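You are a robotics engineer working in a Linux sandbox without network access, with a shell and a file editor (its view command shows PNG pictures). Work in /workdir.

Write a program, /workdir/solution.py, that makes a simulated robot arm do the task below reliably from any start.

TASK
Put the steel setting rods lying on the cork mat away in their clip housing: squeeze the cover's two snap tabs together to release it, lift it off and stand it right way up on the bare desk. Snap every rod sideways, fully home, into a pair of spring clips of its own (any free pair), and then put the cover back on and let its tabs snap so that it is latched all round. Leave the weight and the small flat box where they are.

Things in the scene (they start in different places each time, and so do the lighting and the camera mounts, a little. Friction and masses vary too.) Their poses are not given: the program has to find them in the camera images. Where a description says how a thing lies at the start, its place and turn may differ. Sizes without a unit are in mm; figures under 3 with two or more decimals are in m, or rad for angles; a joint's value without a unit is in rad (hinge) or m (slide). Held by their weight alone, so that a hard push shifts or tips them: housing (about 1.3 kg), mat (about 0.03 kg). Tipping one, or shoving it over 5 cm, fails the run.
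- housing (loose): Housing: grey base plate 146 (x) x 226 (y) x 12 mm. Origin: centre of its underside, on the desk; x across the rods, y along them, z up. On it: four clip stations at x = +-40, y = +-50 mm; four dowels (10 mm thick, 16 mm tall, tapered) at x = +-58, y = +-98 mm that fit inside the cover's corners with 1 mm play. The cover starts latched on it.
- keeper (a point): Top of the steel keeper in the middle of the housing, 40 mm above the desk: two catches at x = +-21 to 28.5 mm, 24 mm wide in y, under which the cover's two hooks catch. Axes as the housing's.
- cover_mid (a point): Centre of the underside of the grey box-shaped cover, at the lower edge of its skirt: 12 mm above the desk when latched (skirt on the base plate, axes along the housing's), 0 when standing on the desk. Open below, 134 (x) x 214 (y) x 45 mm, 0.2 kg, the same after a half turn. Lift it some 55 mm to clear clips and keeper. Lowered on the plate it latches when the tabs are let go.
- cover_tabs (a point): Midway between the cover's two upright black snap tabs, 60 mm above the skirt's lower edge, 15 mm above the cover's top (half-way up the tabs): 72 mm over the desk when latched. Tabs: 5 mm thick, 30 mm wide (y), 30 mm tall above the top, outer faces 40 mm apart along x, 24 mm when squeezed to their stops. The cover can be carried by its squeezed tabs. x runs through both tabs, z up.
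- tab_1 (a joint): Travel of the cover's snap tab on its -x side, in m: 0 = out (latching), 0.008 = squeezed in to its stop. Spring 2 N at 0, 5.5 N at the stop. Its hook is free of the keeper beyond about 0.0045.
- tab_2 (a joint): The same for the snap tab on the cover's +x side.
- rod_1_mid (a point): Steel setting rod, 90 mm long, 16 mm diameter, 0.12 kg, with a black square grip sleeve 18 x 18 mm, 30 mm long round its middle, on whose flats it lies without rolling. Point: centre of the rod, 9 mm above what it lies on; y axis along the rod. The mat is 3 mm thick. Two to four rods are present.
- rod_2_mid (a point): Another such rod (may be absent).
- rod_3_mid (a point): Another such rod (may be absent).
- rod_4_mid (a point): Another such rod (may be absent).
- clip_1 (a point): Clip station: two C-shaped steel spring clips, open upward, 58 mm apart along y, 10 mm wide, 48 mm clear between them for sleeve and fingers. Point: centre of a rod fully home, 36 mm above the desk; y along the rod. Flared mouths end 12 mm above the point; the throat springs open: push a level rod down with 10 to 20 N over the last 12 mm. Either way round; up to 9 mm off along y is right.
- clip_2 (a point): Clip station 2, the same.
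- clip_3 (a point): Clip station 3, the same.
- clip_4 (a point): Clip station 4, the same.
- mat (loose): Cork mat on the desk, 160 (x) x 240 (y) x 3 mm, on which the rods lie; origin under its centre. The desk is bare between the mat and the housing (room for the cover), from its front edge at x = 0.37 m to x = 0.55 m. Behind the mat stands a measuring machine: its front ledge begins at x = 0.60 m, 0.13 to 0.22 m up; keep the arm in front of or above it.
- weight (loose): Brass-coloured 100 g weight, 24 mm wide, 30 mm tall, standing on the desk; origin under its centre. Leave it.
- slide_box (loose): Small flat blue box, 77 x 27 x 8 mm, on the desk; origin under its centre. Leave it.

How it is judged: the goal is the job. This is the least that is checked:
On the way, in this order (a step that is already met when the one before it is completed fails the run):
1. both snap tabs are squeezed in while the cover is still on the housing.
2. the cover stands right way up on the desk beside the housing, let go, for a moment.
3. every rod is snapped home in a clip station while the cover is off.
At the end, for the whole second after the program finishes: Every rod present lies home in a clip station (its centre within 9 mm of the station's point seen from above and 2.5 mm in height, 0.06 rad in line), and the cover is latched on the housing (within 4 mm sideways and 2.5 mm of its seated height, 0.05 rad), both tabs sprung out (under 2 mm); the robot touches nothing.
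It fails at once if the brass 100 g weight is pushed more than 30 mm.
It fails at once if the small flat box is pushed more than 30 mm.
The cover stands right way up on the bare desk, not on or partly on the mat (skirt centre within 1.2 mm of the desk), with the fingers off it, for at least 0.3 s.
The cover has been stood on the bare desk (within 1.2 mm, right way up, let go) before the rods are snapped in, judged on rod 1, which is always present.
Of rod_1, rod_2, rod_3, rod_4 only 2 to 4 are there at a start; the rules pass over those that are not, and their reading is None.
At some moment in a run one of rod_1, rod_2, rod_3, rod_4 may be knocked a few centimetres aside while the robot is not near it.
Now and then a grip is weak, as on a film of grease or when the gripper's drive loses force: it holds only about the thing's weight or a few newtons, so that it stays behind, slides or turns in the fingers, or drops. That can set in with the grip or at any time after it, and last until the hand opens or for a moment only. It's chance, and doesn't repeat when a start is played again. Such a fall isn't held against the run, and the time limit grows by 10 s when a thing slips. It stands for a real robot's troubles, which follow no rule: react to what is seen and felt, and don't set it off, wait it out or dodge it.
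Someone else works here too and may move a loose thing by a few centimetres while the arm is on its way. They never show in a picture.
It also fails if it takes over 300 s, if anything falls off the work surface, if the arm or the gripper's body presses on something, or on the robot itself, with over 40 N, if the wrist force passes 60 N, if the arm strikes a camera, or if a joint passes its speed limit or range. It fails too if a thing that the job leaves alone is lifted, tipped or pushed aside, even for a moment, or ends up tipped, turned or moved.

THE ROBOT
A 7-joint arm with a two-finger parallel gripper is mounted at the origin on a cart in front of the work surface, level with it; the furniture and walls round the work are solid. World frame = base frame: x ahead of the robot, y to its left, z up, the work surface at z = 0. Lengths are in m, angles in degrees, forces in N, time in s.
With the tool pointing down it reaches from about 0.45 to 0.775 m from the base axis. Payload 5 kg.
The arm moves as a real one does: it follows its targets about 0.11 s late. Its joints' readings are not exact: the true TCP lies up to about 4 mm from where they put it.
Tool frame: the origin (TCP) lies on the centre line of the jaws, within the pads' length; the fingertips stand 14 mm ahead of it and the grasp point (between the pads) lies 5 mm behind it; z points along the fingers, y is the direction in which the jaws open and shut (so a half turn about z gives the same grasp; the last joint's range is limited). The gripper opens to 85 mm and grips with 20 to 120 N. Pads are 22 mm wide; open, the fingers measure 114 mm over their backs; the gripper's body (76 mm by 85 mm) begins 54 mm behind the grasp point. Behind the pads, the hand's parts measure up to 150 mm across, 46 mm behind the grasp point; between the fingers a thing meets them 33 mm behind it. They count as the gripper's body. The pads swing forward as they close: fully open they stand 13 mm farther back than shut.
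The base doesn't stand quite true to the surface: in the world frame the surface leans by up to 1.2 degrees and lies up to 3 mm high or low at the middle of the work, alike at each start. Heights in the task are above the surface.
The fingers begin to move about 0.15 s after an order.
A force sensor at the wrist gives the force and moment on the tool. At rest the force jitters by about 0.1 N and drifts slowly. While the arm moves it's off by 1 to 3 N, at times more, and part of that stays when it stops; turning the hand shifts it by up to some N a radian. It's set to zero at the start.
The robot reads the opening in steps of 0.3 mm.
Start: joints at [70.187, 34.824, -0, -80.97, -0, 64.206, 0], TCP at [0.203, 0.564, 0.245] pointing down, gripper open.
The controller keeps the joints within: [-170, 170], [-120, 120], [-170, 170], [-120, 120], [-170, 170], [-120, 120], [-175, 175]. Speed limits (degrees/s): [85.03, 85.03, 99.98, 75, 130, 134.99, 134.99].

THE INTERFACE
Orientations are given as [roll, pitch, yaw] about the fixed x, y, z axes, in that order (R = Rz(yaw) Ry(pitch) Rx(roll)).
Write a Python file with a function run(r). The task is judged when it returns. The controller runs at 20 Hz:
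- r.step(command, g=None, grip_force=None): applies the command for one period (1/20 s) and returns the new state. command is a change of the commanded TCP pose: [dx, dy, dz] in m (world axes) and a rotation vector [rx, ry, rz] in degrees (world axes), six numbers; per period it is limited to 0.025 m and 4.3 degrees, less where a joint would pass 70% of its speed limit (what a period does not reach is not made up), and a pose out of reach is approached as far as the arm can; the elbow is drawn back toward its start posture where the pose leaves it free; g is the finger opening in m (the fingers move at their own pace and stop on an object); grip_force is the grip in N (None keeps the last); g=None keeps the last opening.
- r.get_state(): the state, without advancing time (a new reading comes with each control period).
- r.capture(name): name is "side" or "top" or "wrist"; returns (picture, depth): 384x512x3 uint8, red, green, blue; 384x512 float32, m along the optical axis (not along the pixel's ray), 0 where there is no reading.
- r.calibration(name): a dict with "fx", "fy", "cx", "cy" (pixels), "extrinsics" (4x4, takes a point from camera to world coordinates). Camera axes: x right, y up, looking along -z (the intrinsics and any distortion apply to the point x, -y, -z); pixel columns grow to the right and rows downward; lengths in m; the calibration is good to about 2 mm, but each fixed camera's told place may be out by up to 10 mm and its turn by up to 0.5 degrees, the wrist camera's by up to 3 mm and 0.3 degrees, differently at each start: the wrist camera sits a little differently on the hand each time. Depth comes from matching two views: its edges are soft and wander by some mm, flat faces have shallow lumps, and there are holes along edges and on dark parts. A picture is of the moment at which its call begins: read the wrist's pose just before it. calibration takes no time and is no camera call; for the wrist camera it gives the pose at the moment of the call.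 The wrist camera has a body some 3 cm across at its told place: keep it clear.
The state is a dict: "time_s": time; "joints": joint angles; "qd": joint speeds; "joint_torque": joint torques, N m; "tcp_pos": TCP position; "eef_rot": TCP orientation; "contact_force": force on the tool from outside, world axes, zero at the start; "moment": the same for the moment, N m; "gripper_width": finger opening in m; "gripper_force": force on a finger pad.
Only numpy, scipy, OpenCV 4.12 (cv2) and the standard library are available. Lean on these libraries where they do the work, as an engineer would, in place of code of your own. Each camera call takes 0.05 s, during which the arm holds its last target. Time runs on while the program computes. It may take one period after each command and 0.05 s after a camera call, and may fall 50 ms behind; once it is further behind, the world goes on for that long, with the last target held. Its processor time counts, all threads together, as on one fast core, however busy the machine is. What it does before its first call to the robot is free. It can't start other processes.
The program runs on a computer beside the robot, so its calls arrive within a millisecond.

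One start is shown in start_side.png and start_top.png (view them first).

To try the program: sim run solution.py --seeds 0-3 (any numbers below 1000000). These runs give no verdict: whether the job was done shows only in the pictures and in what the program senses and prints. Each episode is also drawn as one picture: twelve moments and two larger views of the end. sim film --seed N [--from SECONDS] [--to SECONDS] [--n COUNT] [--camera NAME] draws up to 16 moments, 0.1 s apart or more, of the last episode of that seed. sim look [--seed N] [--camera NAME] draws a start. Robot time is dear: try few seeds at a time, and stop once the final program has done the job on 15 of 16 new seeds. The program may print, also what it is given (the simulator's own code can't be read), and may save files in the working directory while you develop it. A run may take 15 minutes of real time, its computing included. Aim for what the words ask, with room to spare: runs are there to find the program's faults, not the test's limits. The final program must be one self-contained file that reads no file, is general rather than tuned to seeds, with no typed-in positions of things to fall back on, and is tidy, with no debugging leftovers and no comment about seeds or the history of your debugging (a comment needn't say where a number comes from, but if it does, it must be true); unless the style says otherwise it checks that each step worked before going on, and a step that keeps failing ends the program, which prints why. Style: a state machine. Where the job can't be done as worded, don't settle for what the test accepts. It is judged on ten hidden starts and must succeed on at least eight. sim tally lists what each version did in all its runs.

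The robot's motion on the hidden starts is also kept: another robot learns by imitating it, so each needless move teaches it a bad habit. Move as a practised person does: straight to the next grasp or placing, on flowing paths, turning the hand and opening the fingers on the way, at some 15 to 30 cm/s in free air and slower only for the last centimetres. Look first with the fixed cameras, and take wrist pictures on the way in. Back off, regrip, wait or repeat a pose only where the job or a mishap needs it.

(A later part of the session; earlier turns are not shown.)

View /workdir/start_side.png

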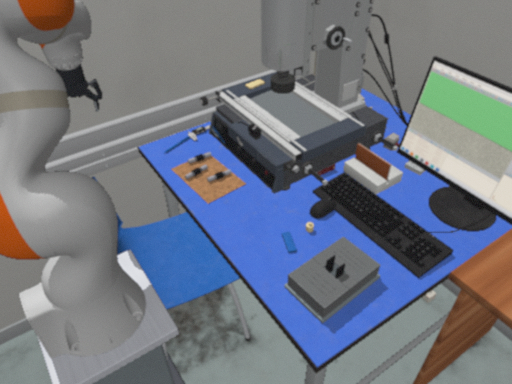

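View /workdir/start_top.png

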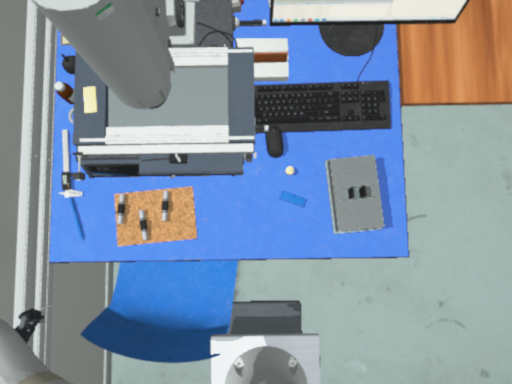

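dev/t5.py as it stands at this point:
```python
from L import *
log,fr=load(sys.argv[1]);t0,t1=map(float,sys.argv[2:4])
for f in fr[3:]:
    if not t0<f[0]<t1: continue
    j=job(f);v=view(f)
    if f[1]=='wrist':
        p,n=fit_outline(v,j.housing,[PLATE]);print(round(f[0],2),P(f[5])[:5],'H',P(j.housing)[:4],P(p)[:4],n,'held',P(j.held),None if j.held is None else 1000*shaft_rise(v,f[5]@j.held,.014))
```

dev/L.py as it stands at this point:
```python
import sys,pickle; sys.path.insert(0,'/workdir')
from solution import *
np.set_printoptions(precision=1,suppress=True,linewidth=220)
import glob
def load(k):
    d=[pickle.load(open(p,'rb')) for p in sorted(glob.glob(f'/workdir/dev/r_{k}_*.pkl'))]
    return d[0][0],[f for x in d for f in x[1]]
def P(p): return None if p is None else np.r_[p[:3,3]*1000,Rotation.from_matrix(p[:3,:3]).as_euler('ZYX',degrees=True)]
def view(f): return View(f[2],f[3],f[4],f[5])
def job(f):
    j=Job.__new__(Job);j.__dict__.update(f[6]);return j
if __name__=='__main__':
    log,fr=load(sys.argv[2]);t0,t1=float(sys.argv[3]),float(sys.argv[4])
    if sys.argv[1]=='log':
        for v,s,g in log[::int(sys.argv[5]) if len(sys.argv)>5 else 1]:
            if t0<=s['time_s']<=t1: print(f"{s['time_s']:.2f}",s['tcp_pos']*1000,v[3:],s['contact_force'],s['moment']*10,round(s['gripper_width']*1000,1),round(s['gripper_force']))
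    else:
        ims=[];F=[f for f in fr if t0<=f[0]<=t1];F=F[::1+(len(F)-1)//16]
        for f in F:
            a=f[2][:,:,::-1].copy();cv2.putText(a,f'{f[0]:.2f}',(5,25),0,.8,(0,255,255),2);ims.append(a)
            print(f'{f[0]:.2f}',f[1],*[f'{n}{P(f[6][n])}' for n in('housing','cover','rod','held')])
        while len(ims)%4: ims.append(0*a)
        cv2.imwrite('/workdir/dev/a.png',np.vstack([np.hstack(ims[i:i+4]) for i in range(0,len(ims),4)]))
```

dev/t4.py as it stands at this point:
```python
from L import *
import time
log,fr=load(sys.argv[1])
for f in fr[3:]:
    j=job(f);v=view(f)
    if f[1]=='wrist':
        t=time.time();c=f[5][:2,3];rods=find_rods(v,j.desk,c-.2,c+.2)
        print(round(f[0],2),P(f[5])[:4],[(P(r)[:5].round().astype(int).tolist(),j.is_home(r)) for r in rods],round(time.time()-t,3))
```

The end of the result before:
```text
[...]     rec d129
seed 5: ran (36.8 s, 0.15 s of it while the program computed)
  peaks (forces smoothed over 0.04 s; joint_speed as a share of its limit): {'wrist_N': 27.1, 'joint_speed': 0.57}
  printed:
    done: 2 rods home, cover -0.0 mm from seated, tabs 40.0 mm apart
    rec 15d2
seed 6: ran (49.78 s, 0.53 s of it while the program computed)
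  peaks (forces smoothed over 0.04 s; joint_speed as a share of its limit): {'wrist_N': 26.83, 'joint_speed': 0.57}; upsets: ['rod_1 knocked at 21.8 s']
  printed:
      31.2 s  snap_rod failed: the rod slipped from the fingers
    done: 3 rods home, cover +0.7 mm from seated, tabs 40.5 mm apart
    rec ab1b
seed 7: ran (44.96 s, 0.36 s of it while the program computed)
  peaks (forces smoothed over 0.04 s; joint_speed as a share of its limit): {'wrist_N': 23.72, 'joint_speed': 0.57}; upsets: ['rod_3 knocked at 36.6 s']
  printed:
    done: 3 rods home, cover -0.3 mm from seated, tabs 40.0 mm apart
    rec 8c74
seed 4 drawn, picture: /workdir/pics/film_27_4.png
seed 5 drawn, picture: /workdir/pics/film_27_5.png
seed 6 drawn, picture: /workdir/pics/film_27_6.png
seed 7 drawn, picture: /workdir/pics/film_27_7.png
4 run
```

```bash
cd /workdir/dev; python3 t5.py 914a 13 19; python3 L.py pic 914a 14 16.6 >/dev/null; cp a.png b.png; python3 L.py pic d129 17 22; python3 -c "
import cv2,numpy as np;cv2.imwrite('a.png',np.vstack([cv2.imread('b.png'),cv2.imread('a.png')]))"; python3 L.py log 914a 40.5 47 2
```

View /workdir/dev/a.png

```text
14.5 [510.4 -69.3 115.    9.9   0.2] H [ 577.1 -239.4    1.8   15.6] [ 580.5 -243.4    1.9   15.7] (30, 7) held [  -0.     0.     8.5    0.    -0.  -180. ] [0.6 0.5]
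15.1 [ 521.3 -210.3  100.9   15.3    0.2] H [ 580.5 -243.4    1.9   15.7] [ 578.5 -238.6    1.8   15. ] (42, 1) held [  -0.     0.     8.     0.    -0.1 -180. ] [ 0.1 -0. ]
15.8 [ 522.  -217.2  134.1   15.7    0.1] H [ 580.5 -243.4    1.9   15.7] [ 577.8 -237.8    1.8   15.6] (33, 8) held [  -0.     0.     8.     0.    -0.2 -180. ] [-0.2  0.3]
16.25 [ 519.6 -212.3  135.3   15.7    0.4] H [ 577.8 -237.8    1.3   15.6] [ 578.1 -238.6    1.3   15.3] (61, 10) held [  -0.     0.     8.     0.     0.2 -180. ] [-0.  -0.2]
18.85 [ 519.5 -212.2   73.2   15.3    0.4] H [ 577.9 -238.2    1.3   15.3] [ 577.7 -238.8    1.3   15.2] (43, 7) held None None
17.96 wrist housing[ 551.4 -291.1    4.   -14.2    0.1   -0.6] cover[460.5 -16.6   0.9 -89.9  -0.5  -0.2] rod[ 609.8 -264.2   39.5  -14.2    0.1   -0.6] heldNone
18.06 top housing[ 551.6 -290.6    4.   -14.2    0.1   -0.6] cover[460.5 -16.6   0.9 -89.9  -0.5  -0.2] rod[ 609.8 -264.2   39.5  -14.2    0.1   -0.6] heldNone
20.16 wrist housing[ 551.6 -290.6    4.   -14.2    0.1   -0.6] cover[460.5 -16.6   0.9 -89.9  -0.5  -0.2] rod[451.4 323.1  10.5  -7.5   0.1  -0.6] heldNone
20.56 wrist housing[ 551.6 -290.6    4.   -14.2    0.1   -0.6] cover[460.5 -16.6   0.9 -89.9  -0.5  -0.2] rod[451.4 323.1  10.5  -7.5   0.1  -0.6] heldNone
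20.81 wrist housing[ 551.6 -290.6    4.   -14.2    0.1   -0.6] cover[460.5 -16.6   0.9 -89.9  -0.5  -0.2] rod[451.4 323.1  10.5  -7.5   0.1  -0.6] heldNone
21.36 wrist housing[ 551.6 -290.6    4.   -14.2    0.1   -0.6] cover[460.5 -16.6   0.9 -89.9  -0.5  -0.2] rod[460.2 316.6   9.8  -6.1   0.2  -0.6] heldNone
40.50 [459.9  11.2  62.1] [-89.9  -0.5  -0.2] [-0.9  2.2  3. ] [-0.1 -1.7 -0.8] 39.3 2
40.60 [460.1  11.1  62.7] [-89.9  -0.5  -0.2] [-2.4  2.2 10.2] [-0.6  0.4 -1. ] 24.4 5
40.70 [460.   11.2  63.2] [-89.9  -0.5  -0.2] [-4.8  2.3 14.8] [-0.1  5.4 -1.1] 20.7 29
40.80 [460.   11.1  63.3] [-89.9  -0.5  -0.2] [-2.9  2.5  6.7] [ 0.4  1.3 -1. ] 20.7 29
40.90 [459.8  11.2  64.1] [-89.9  -0.5  -0.2] [-2.6  2.6 -2. ] [ 0.1  0.1 -0.4] 20.4 29
41.00 [459.8  11.2  67.3] [-89.9  -0.5  -0.2] [-2.1  2.6 -2.5] [ 0.1  0.1 -0.5] 20.4 29
41.10 [459.8  11.4  75. ] [-89.9  -0.5  -0.2] [-2.5  2.7 -2.3] [ 0.1  0.2 -0.5] 20.4 29
41.20 [459.9  11.4  87.8] [-89.9  -0.5  -0.2] [-2.2  2.  -2.9] [ 0.1  0.1 -0.5] 20.4 29
41.30 [460.   11.6 104. ] [-89.5  -0.5  -0.2] [-1.8  3.  -0.5] [ 0.5  0.2 -0.6] 20.4 29
41.45 [462.    8.3 124.3] [-85.9  -0.5  -0.2] [-3.2  3.   0.4] [ 0.9  0.3 -0.6] 20.4 29
41.55 [464.9   1.9 131.3] [-81.5  -0.5  -0.2] [-3.4  2.   0.9] [ 0.7  0.3 -0.6] 20.4 29
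41.65 [469.8  -8.7 134.4] [-75.9  -0.4  -0.2] [-3.2  3.2 -2.8] [ 0.5  0.3 -0.5] 20.4 29
41.75 [475.8 -21.6 135.6] [-68.9  -0.3  -0.2] [-3.6  3.4 -1.3] [ 0.9  0.6 -0.6] 20.4 29
41.90 [484.7 -40.6 137.1] [-61.9  -0.3  -0.2] [-3.   3.  -1.7] [ 0.9  0.6 -0.5] 20.4 29
42.00 [491.2 -54.5 138.1] [-56.3  -0.2  -0.3] [-3.   1.9 -1.3] [-0.1  0.  -0.4] 20.4 29
42.10 [497.4 -67.9 139.1] [-50.7  -0.2  -0.3] [-3.7  0.9 -1.1] [ 0.   0.1 -0.4] 20.4 29
42.25 [506.8 -88.  140.7] [-42.3  -0.1  -0.3] [-2.6  1.6 -0.6] [ 0.2  0.3 -0.4] 20.4 29
42.35 [ 512.8 -100.6  141.6] [-36.7  -0.   -0.3] [-2.   0.8 -1.2] [-0.1  0.  -0.3] 20.4 29
42.45 [ 519.1 -114.2  142.6] [-31.1   0.   -0.4] [-2.1  0.6 -1.6] [-0.1  0.  -0.3] 20.4 29
42.55 [ 525.4 -127.5  143.6] [-24.1   0.1  -0.4] [-3.3  3.  -1.2] [ 0.7  0.5 -0.4] 20.4 29
42.70 [ 534.3 -146.6  145.1] [-17.1   0.1  -0.4] [-2.4  1.9 -1.6] [ 0.9  0.4 -0.3] 20.4 29
42.80 [ 540.8 -160.5  146.1] [-11.5   0.2  -0.4] [-2.  -0.1 -1.9] [-0.1  0.  -0.2] 20.4 29
42.90 [ 547.  -173.8  147.1] [-5.9  0.2 -0.4] [-2.   0.8 -2. ] [-0.1  0.  -0.1] 20.4 29
43.05 [ 556.4 -193.9  148.6] [ 2.5  0.3 -0.4] [-2.4 -0.7 -1.5] [ 0.   0.3 -0.2] 20.4 29
43.15 [ 562.4 -206.5  149.5] [ 8.   0.3 -0.4] [-3.1 -0.1 -1.4] [-0.3 -0.1 -0.1] 20.4 29
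43.25 [ 568.4 -219.5  149.6] [12.2  0.3 -0.5] [-1.3 -0.7 -1.1] [-0.6 -0.2  0. ] 20.4 29
43.35 [ 573.  -229.5  145.6] [15.1  0.4 -0.5] [-1.9 -1.1  0.1] [-0.4 -0.1 -0. ] 20.4 29
43.55 [ 576.6 -237.7  132.6] [15.7  0.4 -0.5] [-2.5 -0.3 -2. ] [-0.2  0.1 -0. ] 20.4 29
43.70 [ 576.8 -238.2  127. ] [15.7  0.4 -0.5] [-1.7 -0.6 -1.3] [ 0.1  0.  -0.1] 20.4 29
43.80 [ 576.9 -238.2  123.6] [15.7  0.4 -0.5] [-1.3 -0.3 -0.7] [ 0. -0. -0.] 20.4 29
43.90 [ 577.  -238.3  117.2] [15.7  0.4 -0.5] [-1.7 -0.8 -1.2] [ 0.   0.  -0.1] 20.4 29
44.00 [ 576.9 -238.4  108.5] [15.7  0.4 -0.5] [-1.9 -0.3 -1.5] [ 0.1 -0.  -0.1] 20.4 29
44.10 [ 576.8 -238.5  100.2] [15.7  0.4 -0.5] [-1.7 -0.6 -2. ] [ 0.1 -0.  -0. ] 20.4 29
44.20 [ 576.7 -238.4   94.4] [15.7  0.4 -0.5] [-1.4 -0.4 -2.1] [ 0.  0. -0.] 20.4 29
44.30 [ 576.8 -238.5   90.9] [15.7  0.4 -0.5] [-1.7 -0.  -1.7] [ 0.  0. -0.] 20.4 29
44.40 [ 576.8 -238.6   88. ] [15.7  0.4 -0.5] [-1.7  0.  -1.6] [ 0.  -0.  -0.1] 20.4 29
44.50 [ 576.8 -238.6   85.2] [15.7  0.4 -0.5] [-1.4  0.1 -1.6] [ 0.  -0.  -0.1] 20.4 29
44.60 [ 576.8 -238.6   82.6] [15.7  0.4 -0.5] [-1.5 -0.2 -1.7] [ 0. -0. -0.] 20.4 29
44.70 [ 576.8 -238.6   80.5] [15.7  0.4 -0.5] [-1.8 -0.3 -2.1] [ 0.   0.  -0.1] 20.4 29
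44.80 [ 576.7 -238.6   78.9] [15.7  0.4 -0.5] [-1.3 -0.3 -1.7] [ 0.1  0.  -0. ] 20.4 29
44.90 [ 576.8 -238.7   78. ] [15.7  0.4 -0.5] [-1.5 -0.4 -1.7] [ 0.   0.  -0.1] 20.4 29
45.00 [ 576.7 -238.7   77.4] [15.7  0.4 -0.5] [-1.5 -0.1 -0.7] [-0.   0.3 -0.1] 20.4 30
45.10 [ 576.9 -238.7   77.2] [15.8  0.5 -0.5] [-5.8  1.7 16.6] [ 3.8  9.4 -0.1] 20.4 32
45.20 [ 576.8 -238.6   77.3] [15.8  0.5 -0.5] [-2.8 -0.2  5.1] [-0.8  2.7 -0.2] 20.4 30
45.30 [ 576.7 -238.6   77.2] [15.8  0.5 -0.5] [-1.5 -0.1 -1.6] [ 0.1  0.1 -0.1] 26.1 5
45.40 [ 576.6 -238.5   77.1] [15.8  0.5 -0.5] [-1.6 -0.3 -0.1] [ 0.1  0.1 -0. ] 41.0 0
45.50 [ 576.6 -238.5   77.2] [15.8  0.5 -0.5] [-1.5 -0.4 -0.2] [ 0.1 -0.1 -0.1] 56.0 0
45.60 [ 576.6 -238.5   79.3] [15.8  0.5 -0.5] [-1.1 -0.8 -1. ] [ 0.1 -0.  -0. ] 60.0 0
45.70 [ 576.6 -238.4   86.2] [15.8  0.5 -0.5] [-1.8 -0.6 -1.4] [ 0.1  0.  -0.1] 60.0 0
45.80 [ 576.6 -238.3   98.6] [15.8  0.5 -0.5] [-1.7 -0.4 -1.4] [ 0.  0. -0.] 60.0 0
45.90 [ 576.8 -238.2  115.4] [15.8  0.5 -0.5] [-1.8 -0.5  0.3] [ 0.  0. -0.] 60.0 0
46.05 [ 577.1 -238.1  136.7] [15.8  0.5 -0.5] [-1.  -0.3  1.2] [-0.  -0.1 -0.1] 60.0 0
46.15 [ 577. -238.  144.] [15.8  0.5 -0.5] [-1.3  0.1  1.2] [ 0.1  0.1 -0. ] 60.0 0
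```

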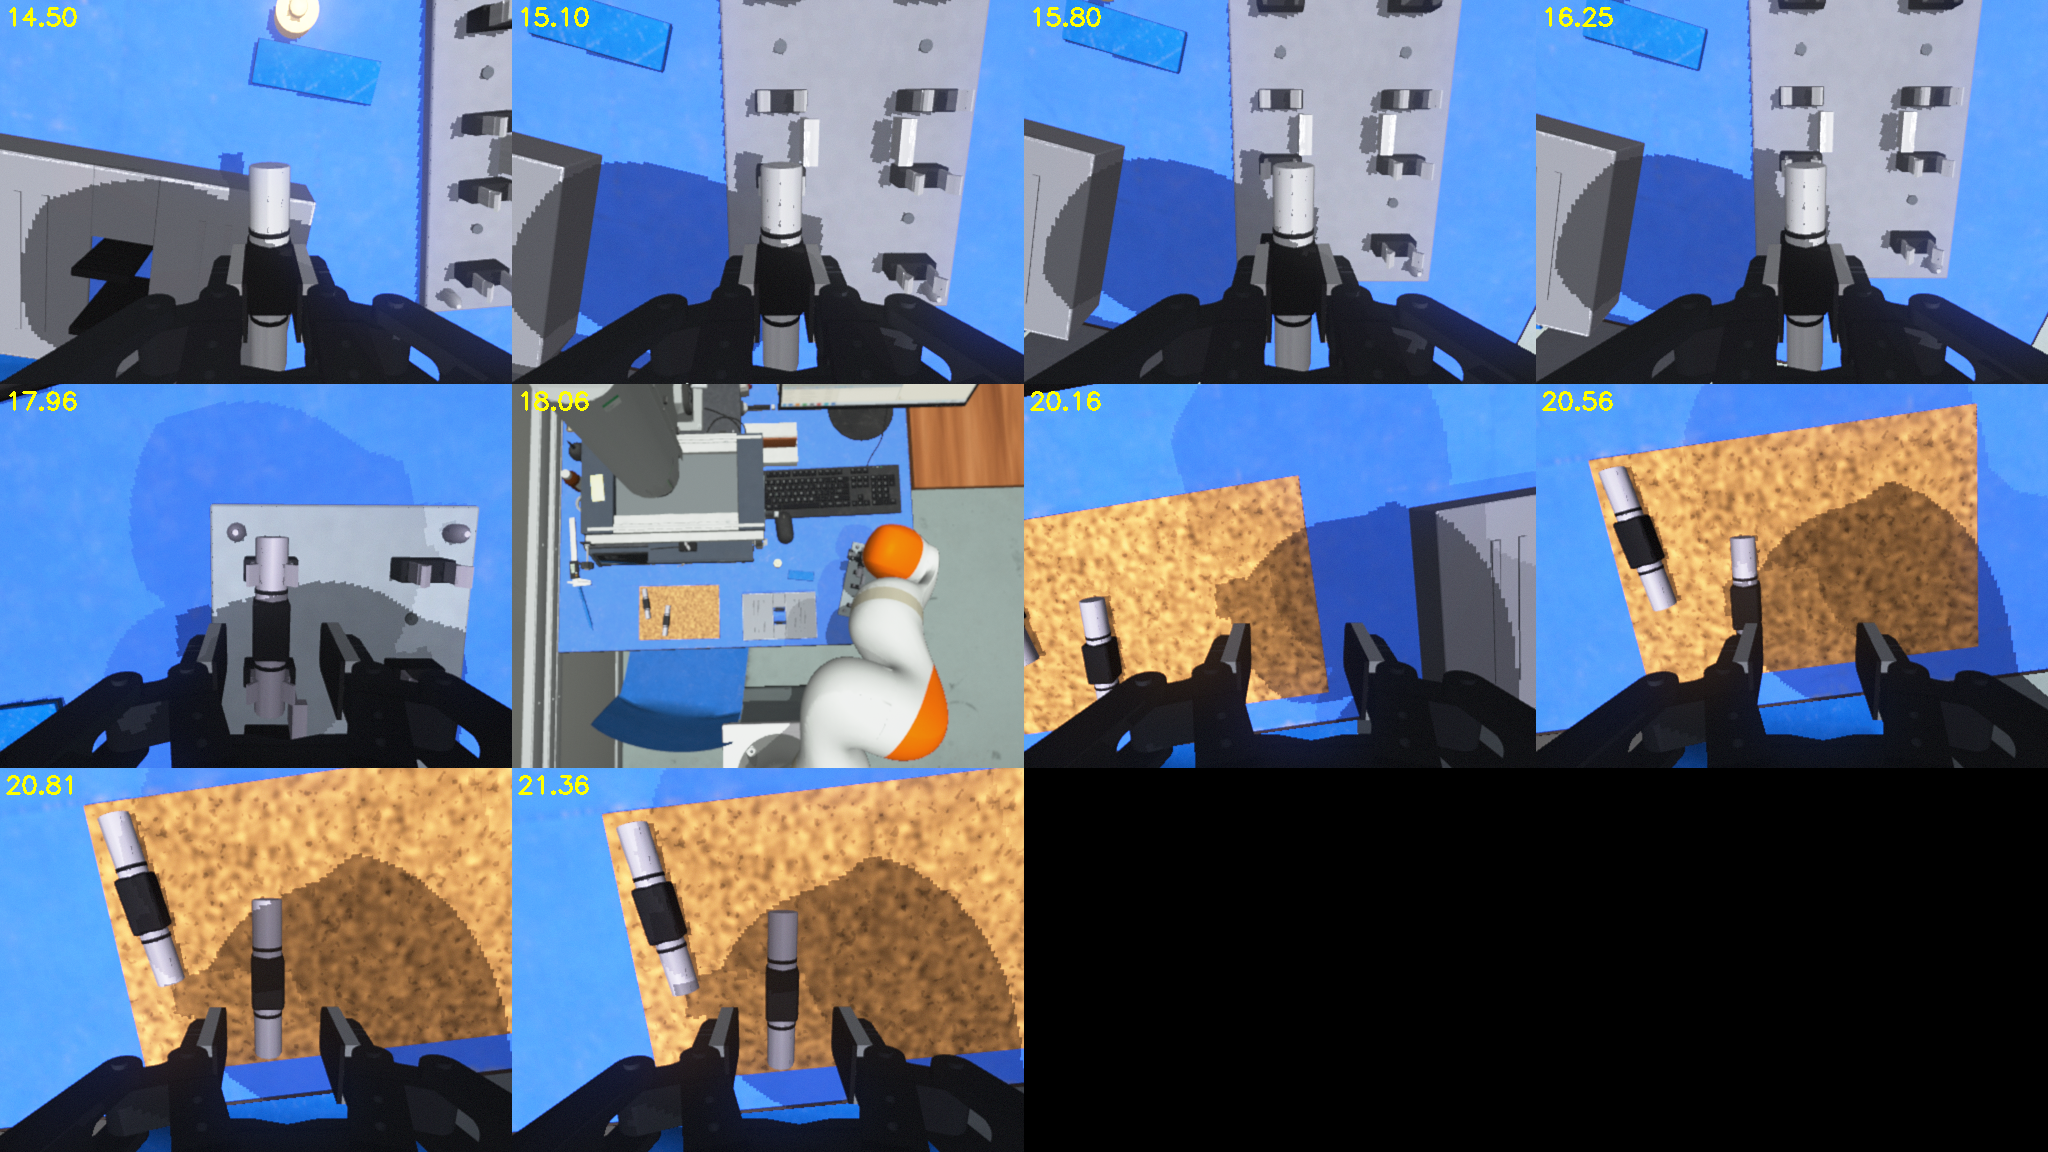

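```bash
cd /workdir/dev; cat > sp.py <<'E'
from L import *
log,fr=load(sys.argv[1])
t=np.array([s['time_s'] for v,s,g in log]);p=np.array([s['tcp_pos'] for v,s,g in log]);w=np.array([s['gripper_width'] for v,s,g in log]);F=np.array([np.linalg.norm(s['contact_force']) for v,s,g in log])
sp=np.linalg.norm(np.diff(p,axis=0),axis=1)/np.diff(t)
rows=[]
for t0 in np.arange(0,t[-1],19):
    im=np.full((380,1900,3),255,'u1')
    for y in (0,.1,.2,.3): cv2.line(im,(0,int(360-y*1000)),(1900,int(360-y*1000)),(200,200,200))
    for k in range(19): cv2.putText(im,str(int(t0+k)),(k*100,378),0,.5,(0,0,0))
    for tt,y,c in((t[1:],sp,(0,0,255)),(t,p[:,2],(255,0,0)),(t,w,(0,160,0)),(t,F/200,(0,160,255))): cv2.polylines(im,[np.c_[(tt-t0)*100,360-y*1000].astype('i4')],False,c,1,16)
    for f in fr: cv2.circle(im,(int((f[0]-t0)*100),10),3,(0,0,0) if f[1]=='wrist' else (255,0,255),-1)
    rows.append(im)
cv2.imwrite('a.png',np.vstack(rows))
E
python3 sp.py 15d2
```

View /workdir/dev/a.png

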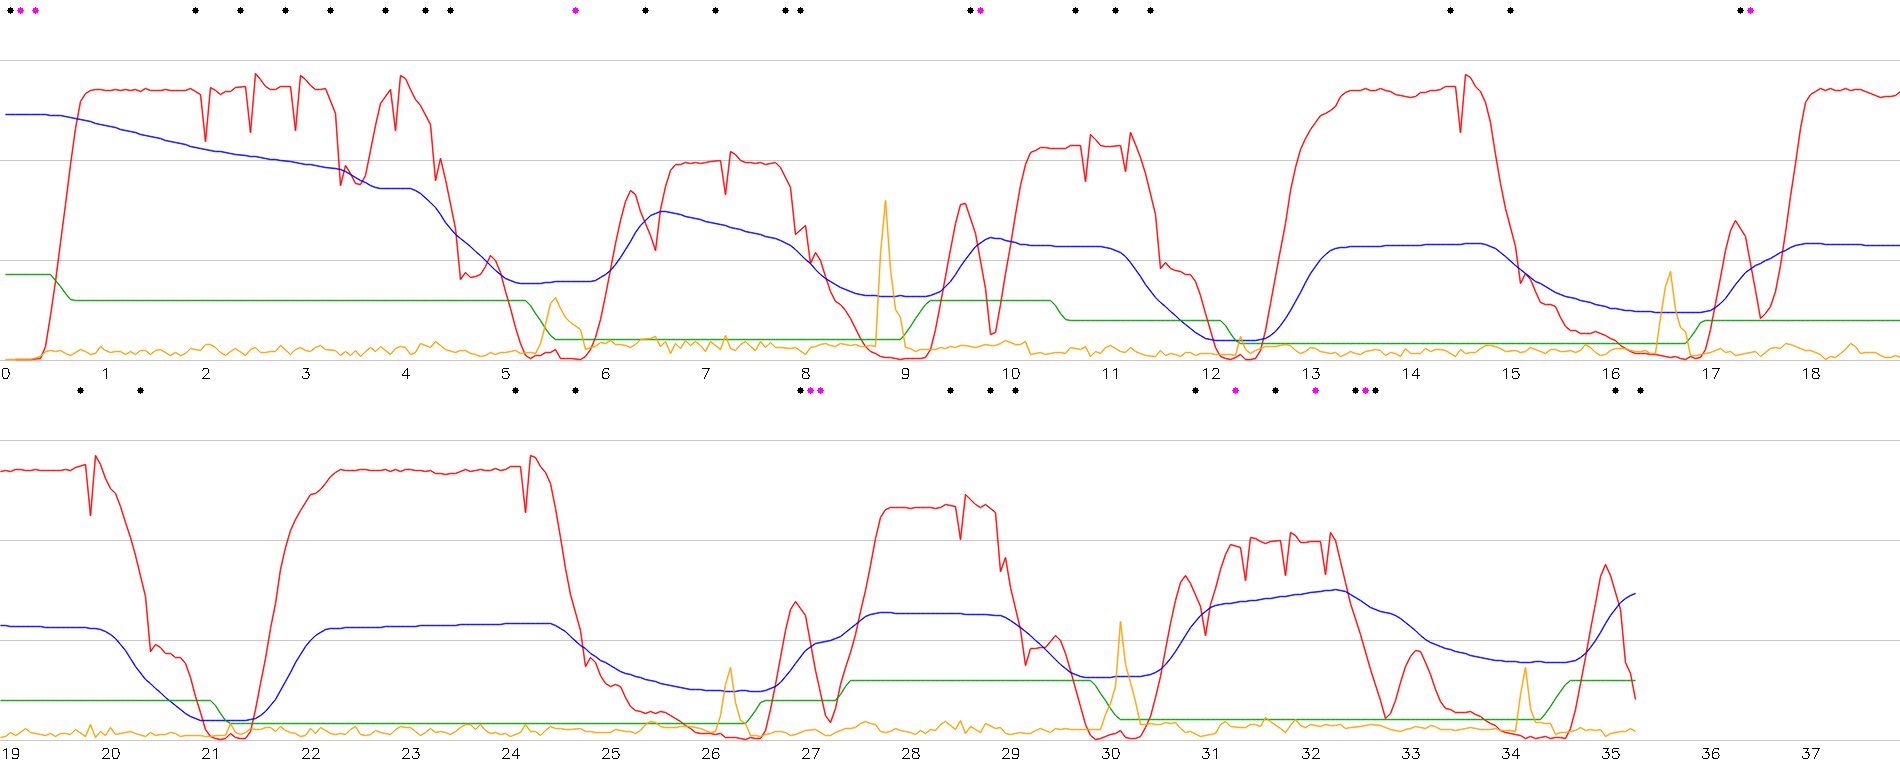

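```bash
cd /workdir; python3 dev/t4.py 2c1e | awk '$1>22' | cut -c1-250; sim film --seed 7 --from 36.3 --to 41 --n 8 --camera top; sim film --seed 6 --from 21.5 --to 22.6 --n 8 --camera top; python3 - <<'E'
import sys;sys.path.insert(0,'dev')
from L import *
ims=[]
for k,t0 in(('8c74',34),('4365',55)):
    log,fr=load(k)
    F=[f for f in fr if f[1]=='side' and f[0]>t0][:3]
    ims.append(np.hstack([cv2.resize(f[2][220:350,260:400,::-1],None,fx=4,fy=4,interpolation=2) for f in F]));print([f[0] for f in F])
cv2.imwrite('dev/a.png',np.vstack(ims))
E
```

View /workdir/dev/a.png

```text
22.88 [ 481.2 -229.3   73.7    2.6] [([482, -229, 38, 3, 0], 1)] 0.037
24.68 [511.8 118.7 113.4   0.8] [([527, 271, 9, -3, 0], None)] 0.045
25.07 [521.3 223.5 105.8  -1.3] [] 0.021
25.32 [524.7 264.7  73.3  -2.7] [([529, 273, 9, -3, 0], None), ([537, 398, 8, 5, 0], None)] 0.036
28.23 [542.  -73.5 114.8   1. ] [] 0.044
28.82 [ 577.9 -215.3  104.7    2.9] [] 0.021
30.93 [ 579.1 -224.6   75.3    3.1] [([580, -225, 38, 3, 0], 3)] 0.026
32.98 [492.9 185.9 112.9   0.8] [([468, 338, 8, -3, 0], None)] 0.033
33.38 [476.4 289.7 105.3  -1.3] [([537, 399, 8, 5, 0], None), ([473, 340, 8, -5, 0], None)] 0.031
33.62 [470.2 331.4  72.6  -3.1] [([469, 340, 9, -3, 0], None), ([538, 400, 8, 5, 0], None)] 0.032
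34.17 [469.4 340.8  70.2  -3.1] [([538, 400, 8, 5, 0], None), ([470, 341, 9, -3, 0], None)] 0.032
37.83 [ 481.2 -155.   115.9    1.5] [([482, -228, 38, 3, 0], 1)] 0.043
38.42 [ 484.9 -299.9  103.9    2.7] [([481, -229, 38, 3, 0], 1)] 0.039
39.12 [ 485.4 -309.   135.4    2.8] [([482, -230, 38, 3, 0], 1)] 0.053
41.62 [ 485.3 -309.6   74.5    3.3] [([486, -309, 39, 3, 0], 0), ([482, -228, 38, -1, 0], None)] 0.052
44.48 [501.7 323.3 111.7   6.7] [([508, 481, 4, 5, 0], None)] 0.028
44.88 [505.7 428.6 104.4   5.8] [([509, 483, 5, 4, 0], None)] 0.028
45.17 [507.8 472.6  71.2   4.9] [([509, 484, 5, 5, 0], None)] 0.025
49.17 [ 556.  -156.2  115.5    3.7] [([581, -224, 38, 2, 0], 3)] 0.054
49.77 [ 583.1 -296.5  102.7    3. ] [([580, -224, 38, 1, 0], 3)] 0.042
51.83 [ 583.8 -304.9   74.8    3. ] [([584, -304, 39, 2, 0], 2)] 0.052
53.27 [ 522.  -171.6  126.2  -41.5] [([482, -230, 38, 3, 0], 1), ([576, -226, 38, 4, 0], 3)] 0.061
53.67 [ 490.9 -104.6  125.7  -63.8] [([476, -229, 38, 6, 0], 1)] 0.05
54.17 [456.7 -31.7 116.9 -88. ] [] 0.016
56.02 [454.4 -26.9 122.9 -89.9] [] 0.016
56.83 [ 484.8 -119.8  151.3  -53.8] [] 0.016
57.62 [ 522.6 -235.3  152.5   -9. ] [] 0.017
57.88 [ 530.8 -261.6  142.     0.9] [] 0.017
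60.33 [ 532.1 -265.9  124.3    2.7] [] 0.017
60.58 [ 532.2 -265.8  146.5    2.7] [] 0.019
picture: /workdir/pics/part_2_7.png
picture: /workdir/pics/part_3_6.png
[35.35, 39.6, 40.4]
[56.5167, 60.6667, 61.4667]
```

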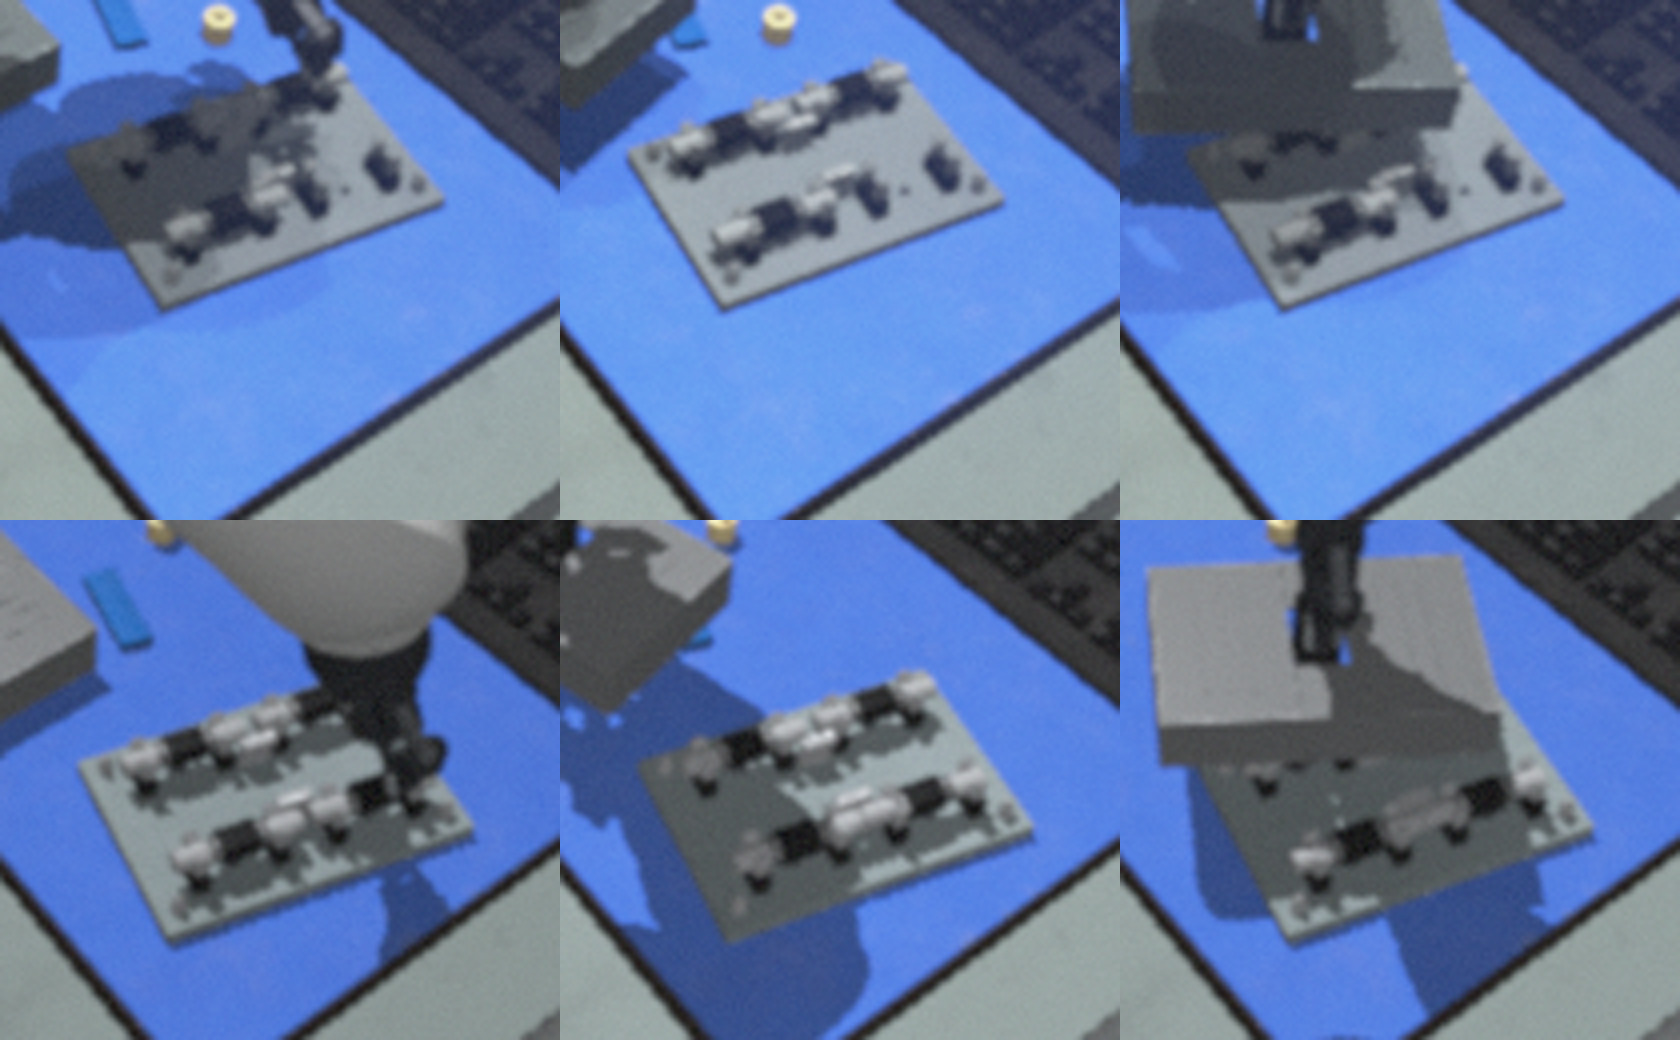

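```bash
cd /workdir/dev; cat > t6.py <<'E'
from L import *
for k in sys.argv[1:]:
  log,fr=load(k)
  for f in fr[3:]:
    if f[1]=='side':
        j=job(f);v=view(f);v.level_with(j.desk);H=fit_outline(v,j.housing,[PLATE],.04)[0]
        o=[]
        for i in sorted(j.filled):
            s=H@frame(STATIONS[i]);r=centre_on_sleeve(v,s@frame((0,0,-.004)))
            o.append((i,None if r is None else round(1000*(inv(s)@r)[0,3])))
        print(k,round(f[0],1),o)
E
python3 t6.py 8c74 4365 15d2 d129; python3 - <<'E'
from L import *
for k in range(8):
    d=pickle.load(open(f'g{k}.pkl','rb'));t=View(*d['top']);t.level_with(np.eye(4))
    print([P(r)[:2].round().tolist() for r in find_rods(t,np.eye(4),(.33,-.1),(.70,.62))])
E
```

```text
8c74 35.4 [(0, 2), (1, 1), (3, None)]
8c74 39.6 [(0, -8), (1, 0), (3, 2)]
8c74 40.4 [(0, -8), (1, None), (3, None)]
8c74 40.8 [(0, -8), (1, None), (3, None)]
4365 56.5 [(0, 0), (1, 2), (2, None), (3, None)]
4365 60.7 [(0, 3), (1, 1), (2, -5), (3, 3)]
4365 61.5 [(0, 0), (1, None), (2, -4), (3, None)]
4365 61.7 [(0, 0), (1, None), (2, -7), (3, -11)]
15d2 27.1 [(2, None), (3, -5)]
15d2 31.4 [(2, 1), (3, 0)]
15d2 32.2 [(2, 1), (3, None)]
15d2 32.7 [(2, None), (3, -10)]
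d129 37.2 [(0, None), (1, None), (3, None)]
d129 41.3 [(0, 2), (1, 0), (3, 2)]
d129 42.1 [(0, 3), (1, None), (3, None)]
d129 42.4 [(0, 2), (1, None), (3, None)]
[[539.0, 385.0], [467.0, 327.0], [527.0, 258.0], [464.0, 197.0], [603.0, 595.0]]
[[471.0, 194.0], [480.0, 320.0], [538.0, 383.0], [538.0, 252.0], [601.0, 595.0]]
[[487.0, 212.0], [549.0, 403.0], [492.0, 335.0]]
[[534.0, 393.0], [473.0, 202.0], [526.0, 267.0], [465.0, 334.0], [602.0, 585.0]]
[[510.0, 257.0], [502.0, 382.0], [452.0, 323.0], [590.0, 598.0]]
[[542.0, 380.0], [531.0, 248.0]]
[[497.0, 203.0], [556.0, 393.0], [502.0, 329.0]]
[[486.0, 298.0], [488.0, 179.0], [535.0, 370.0], [591.0, 587.0]]
```

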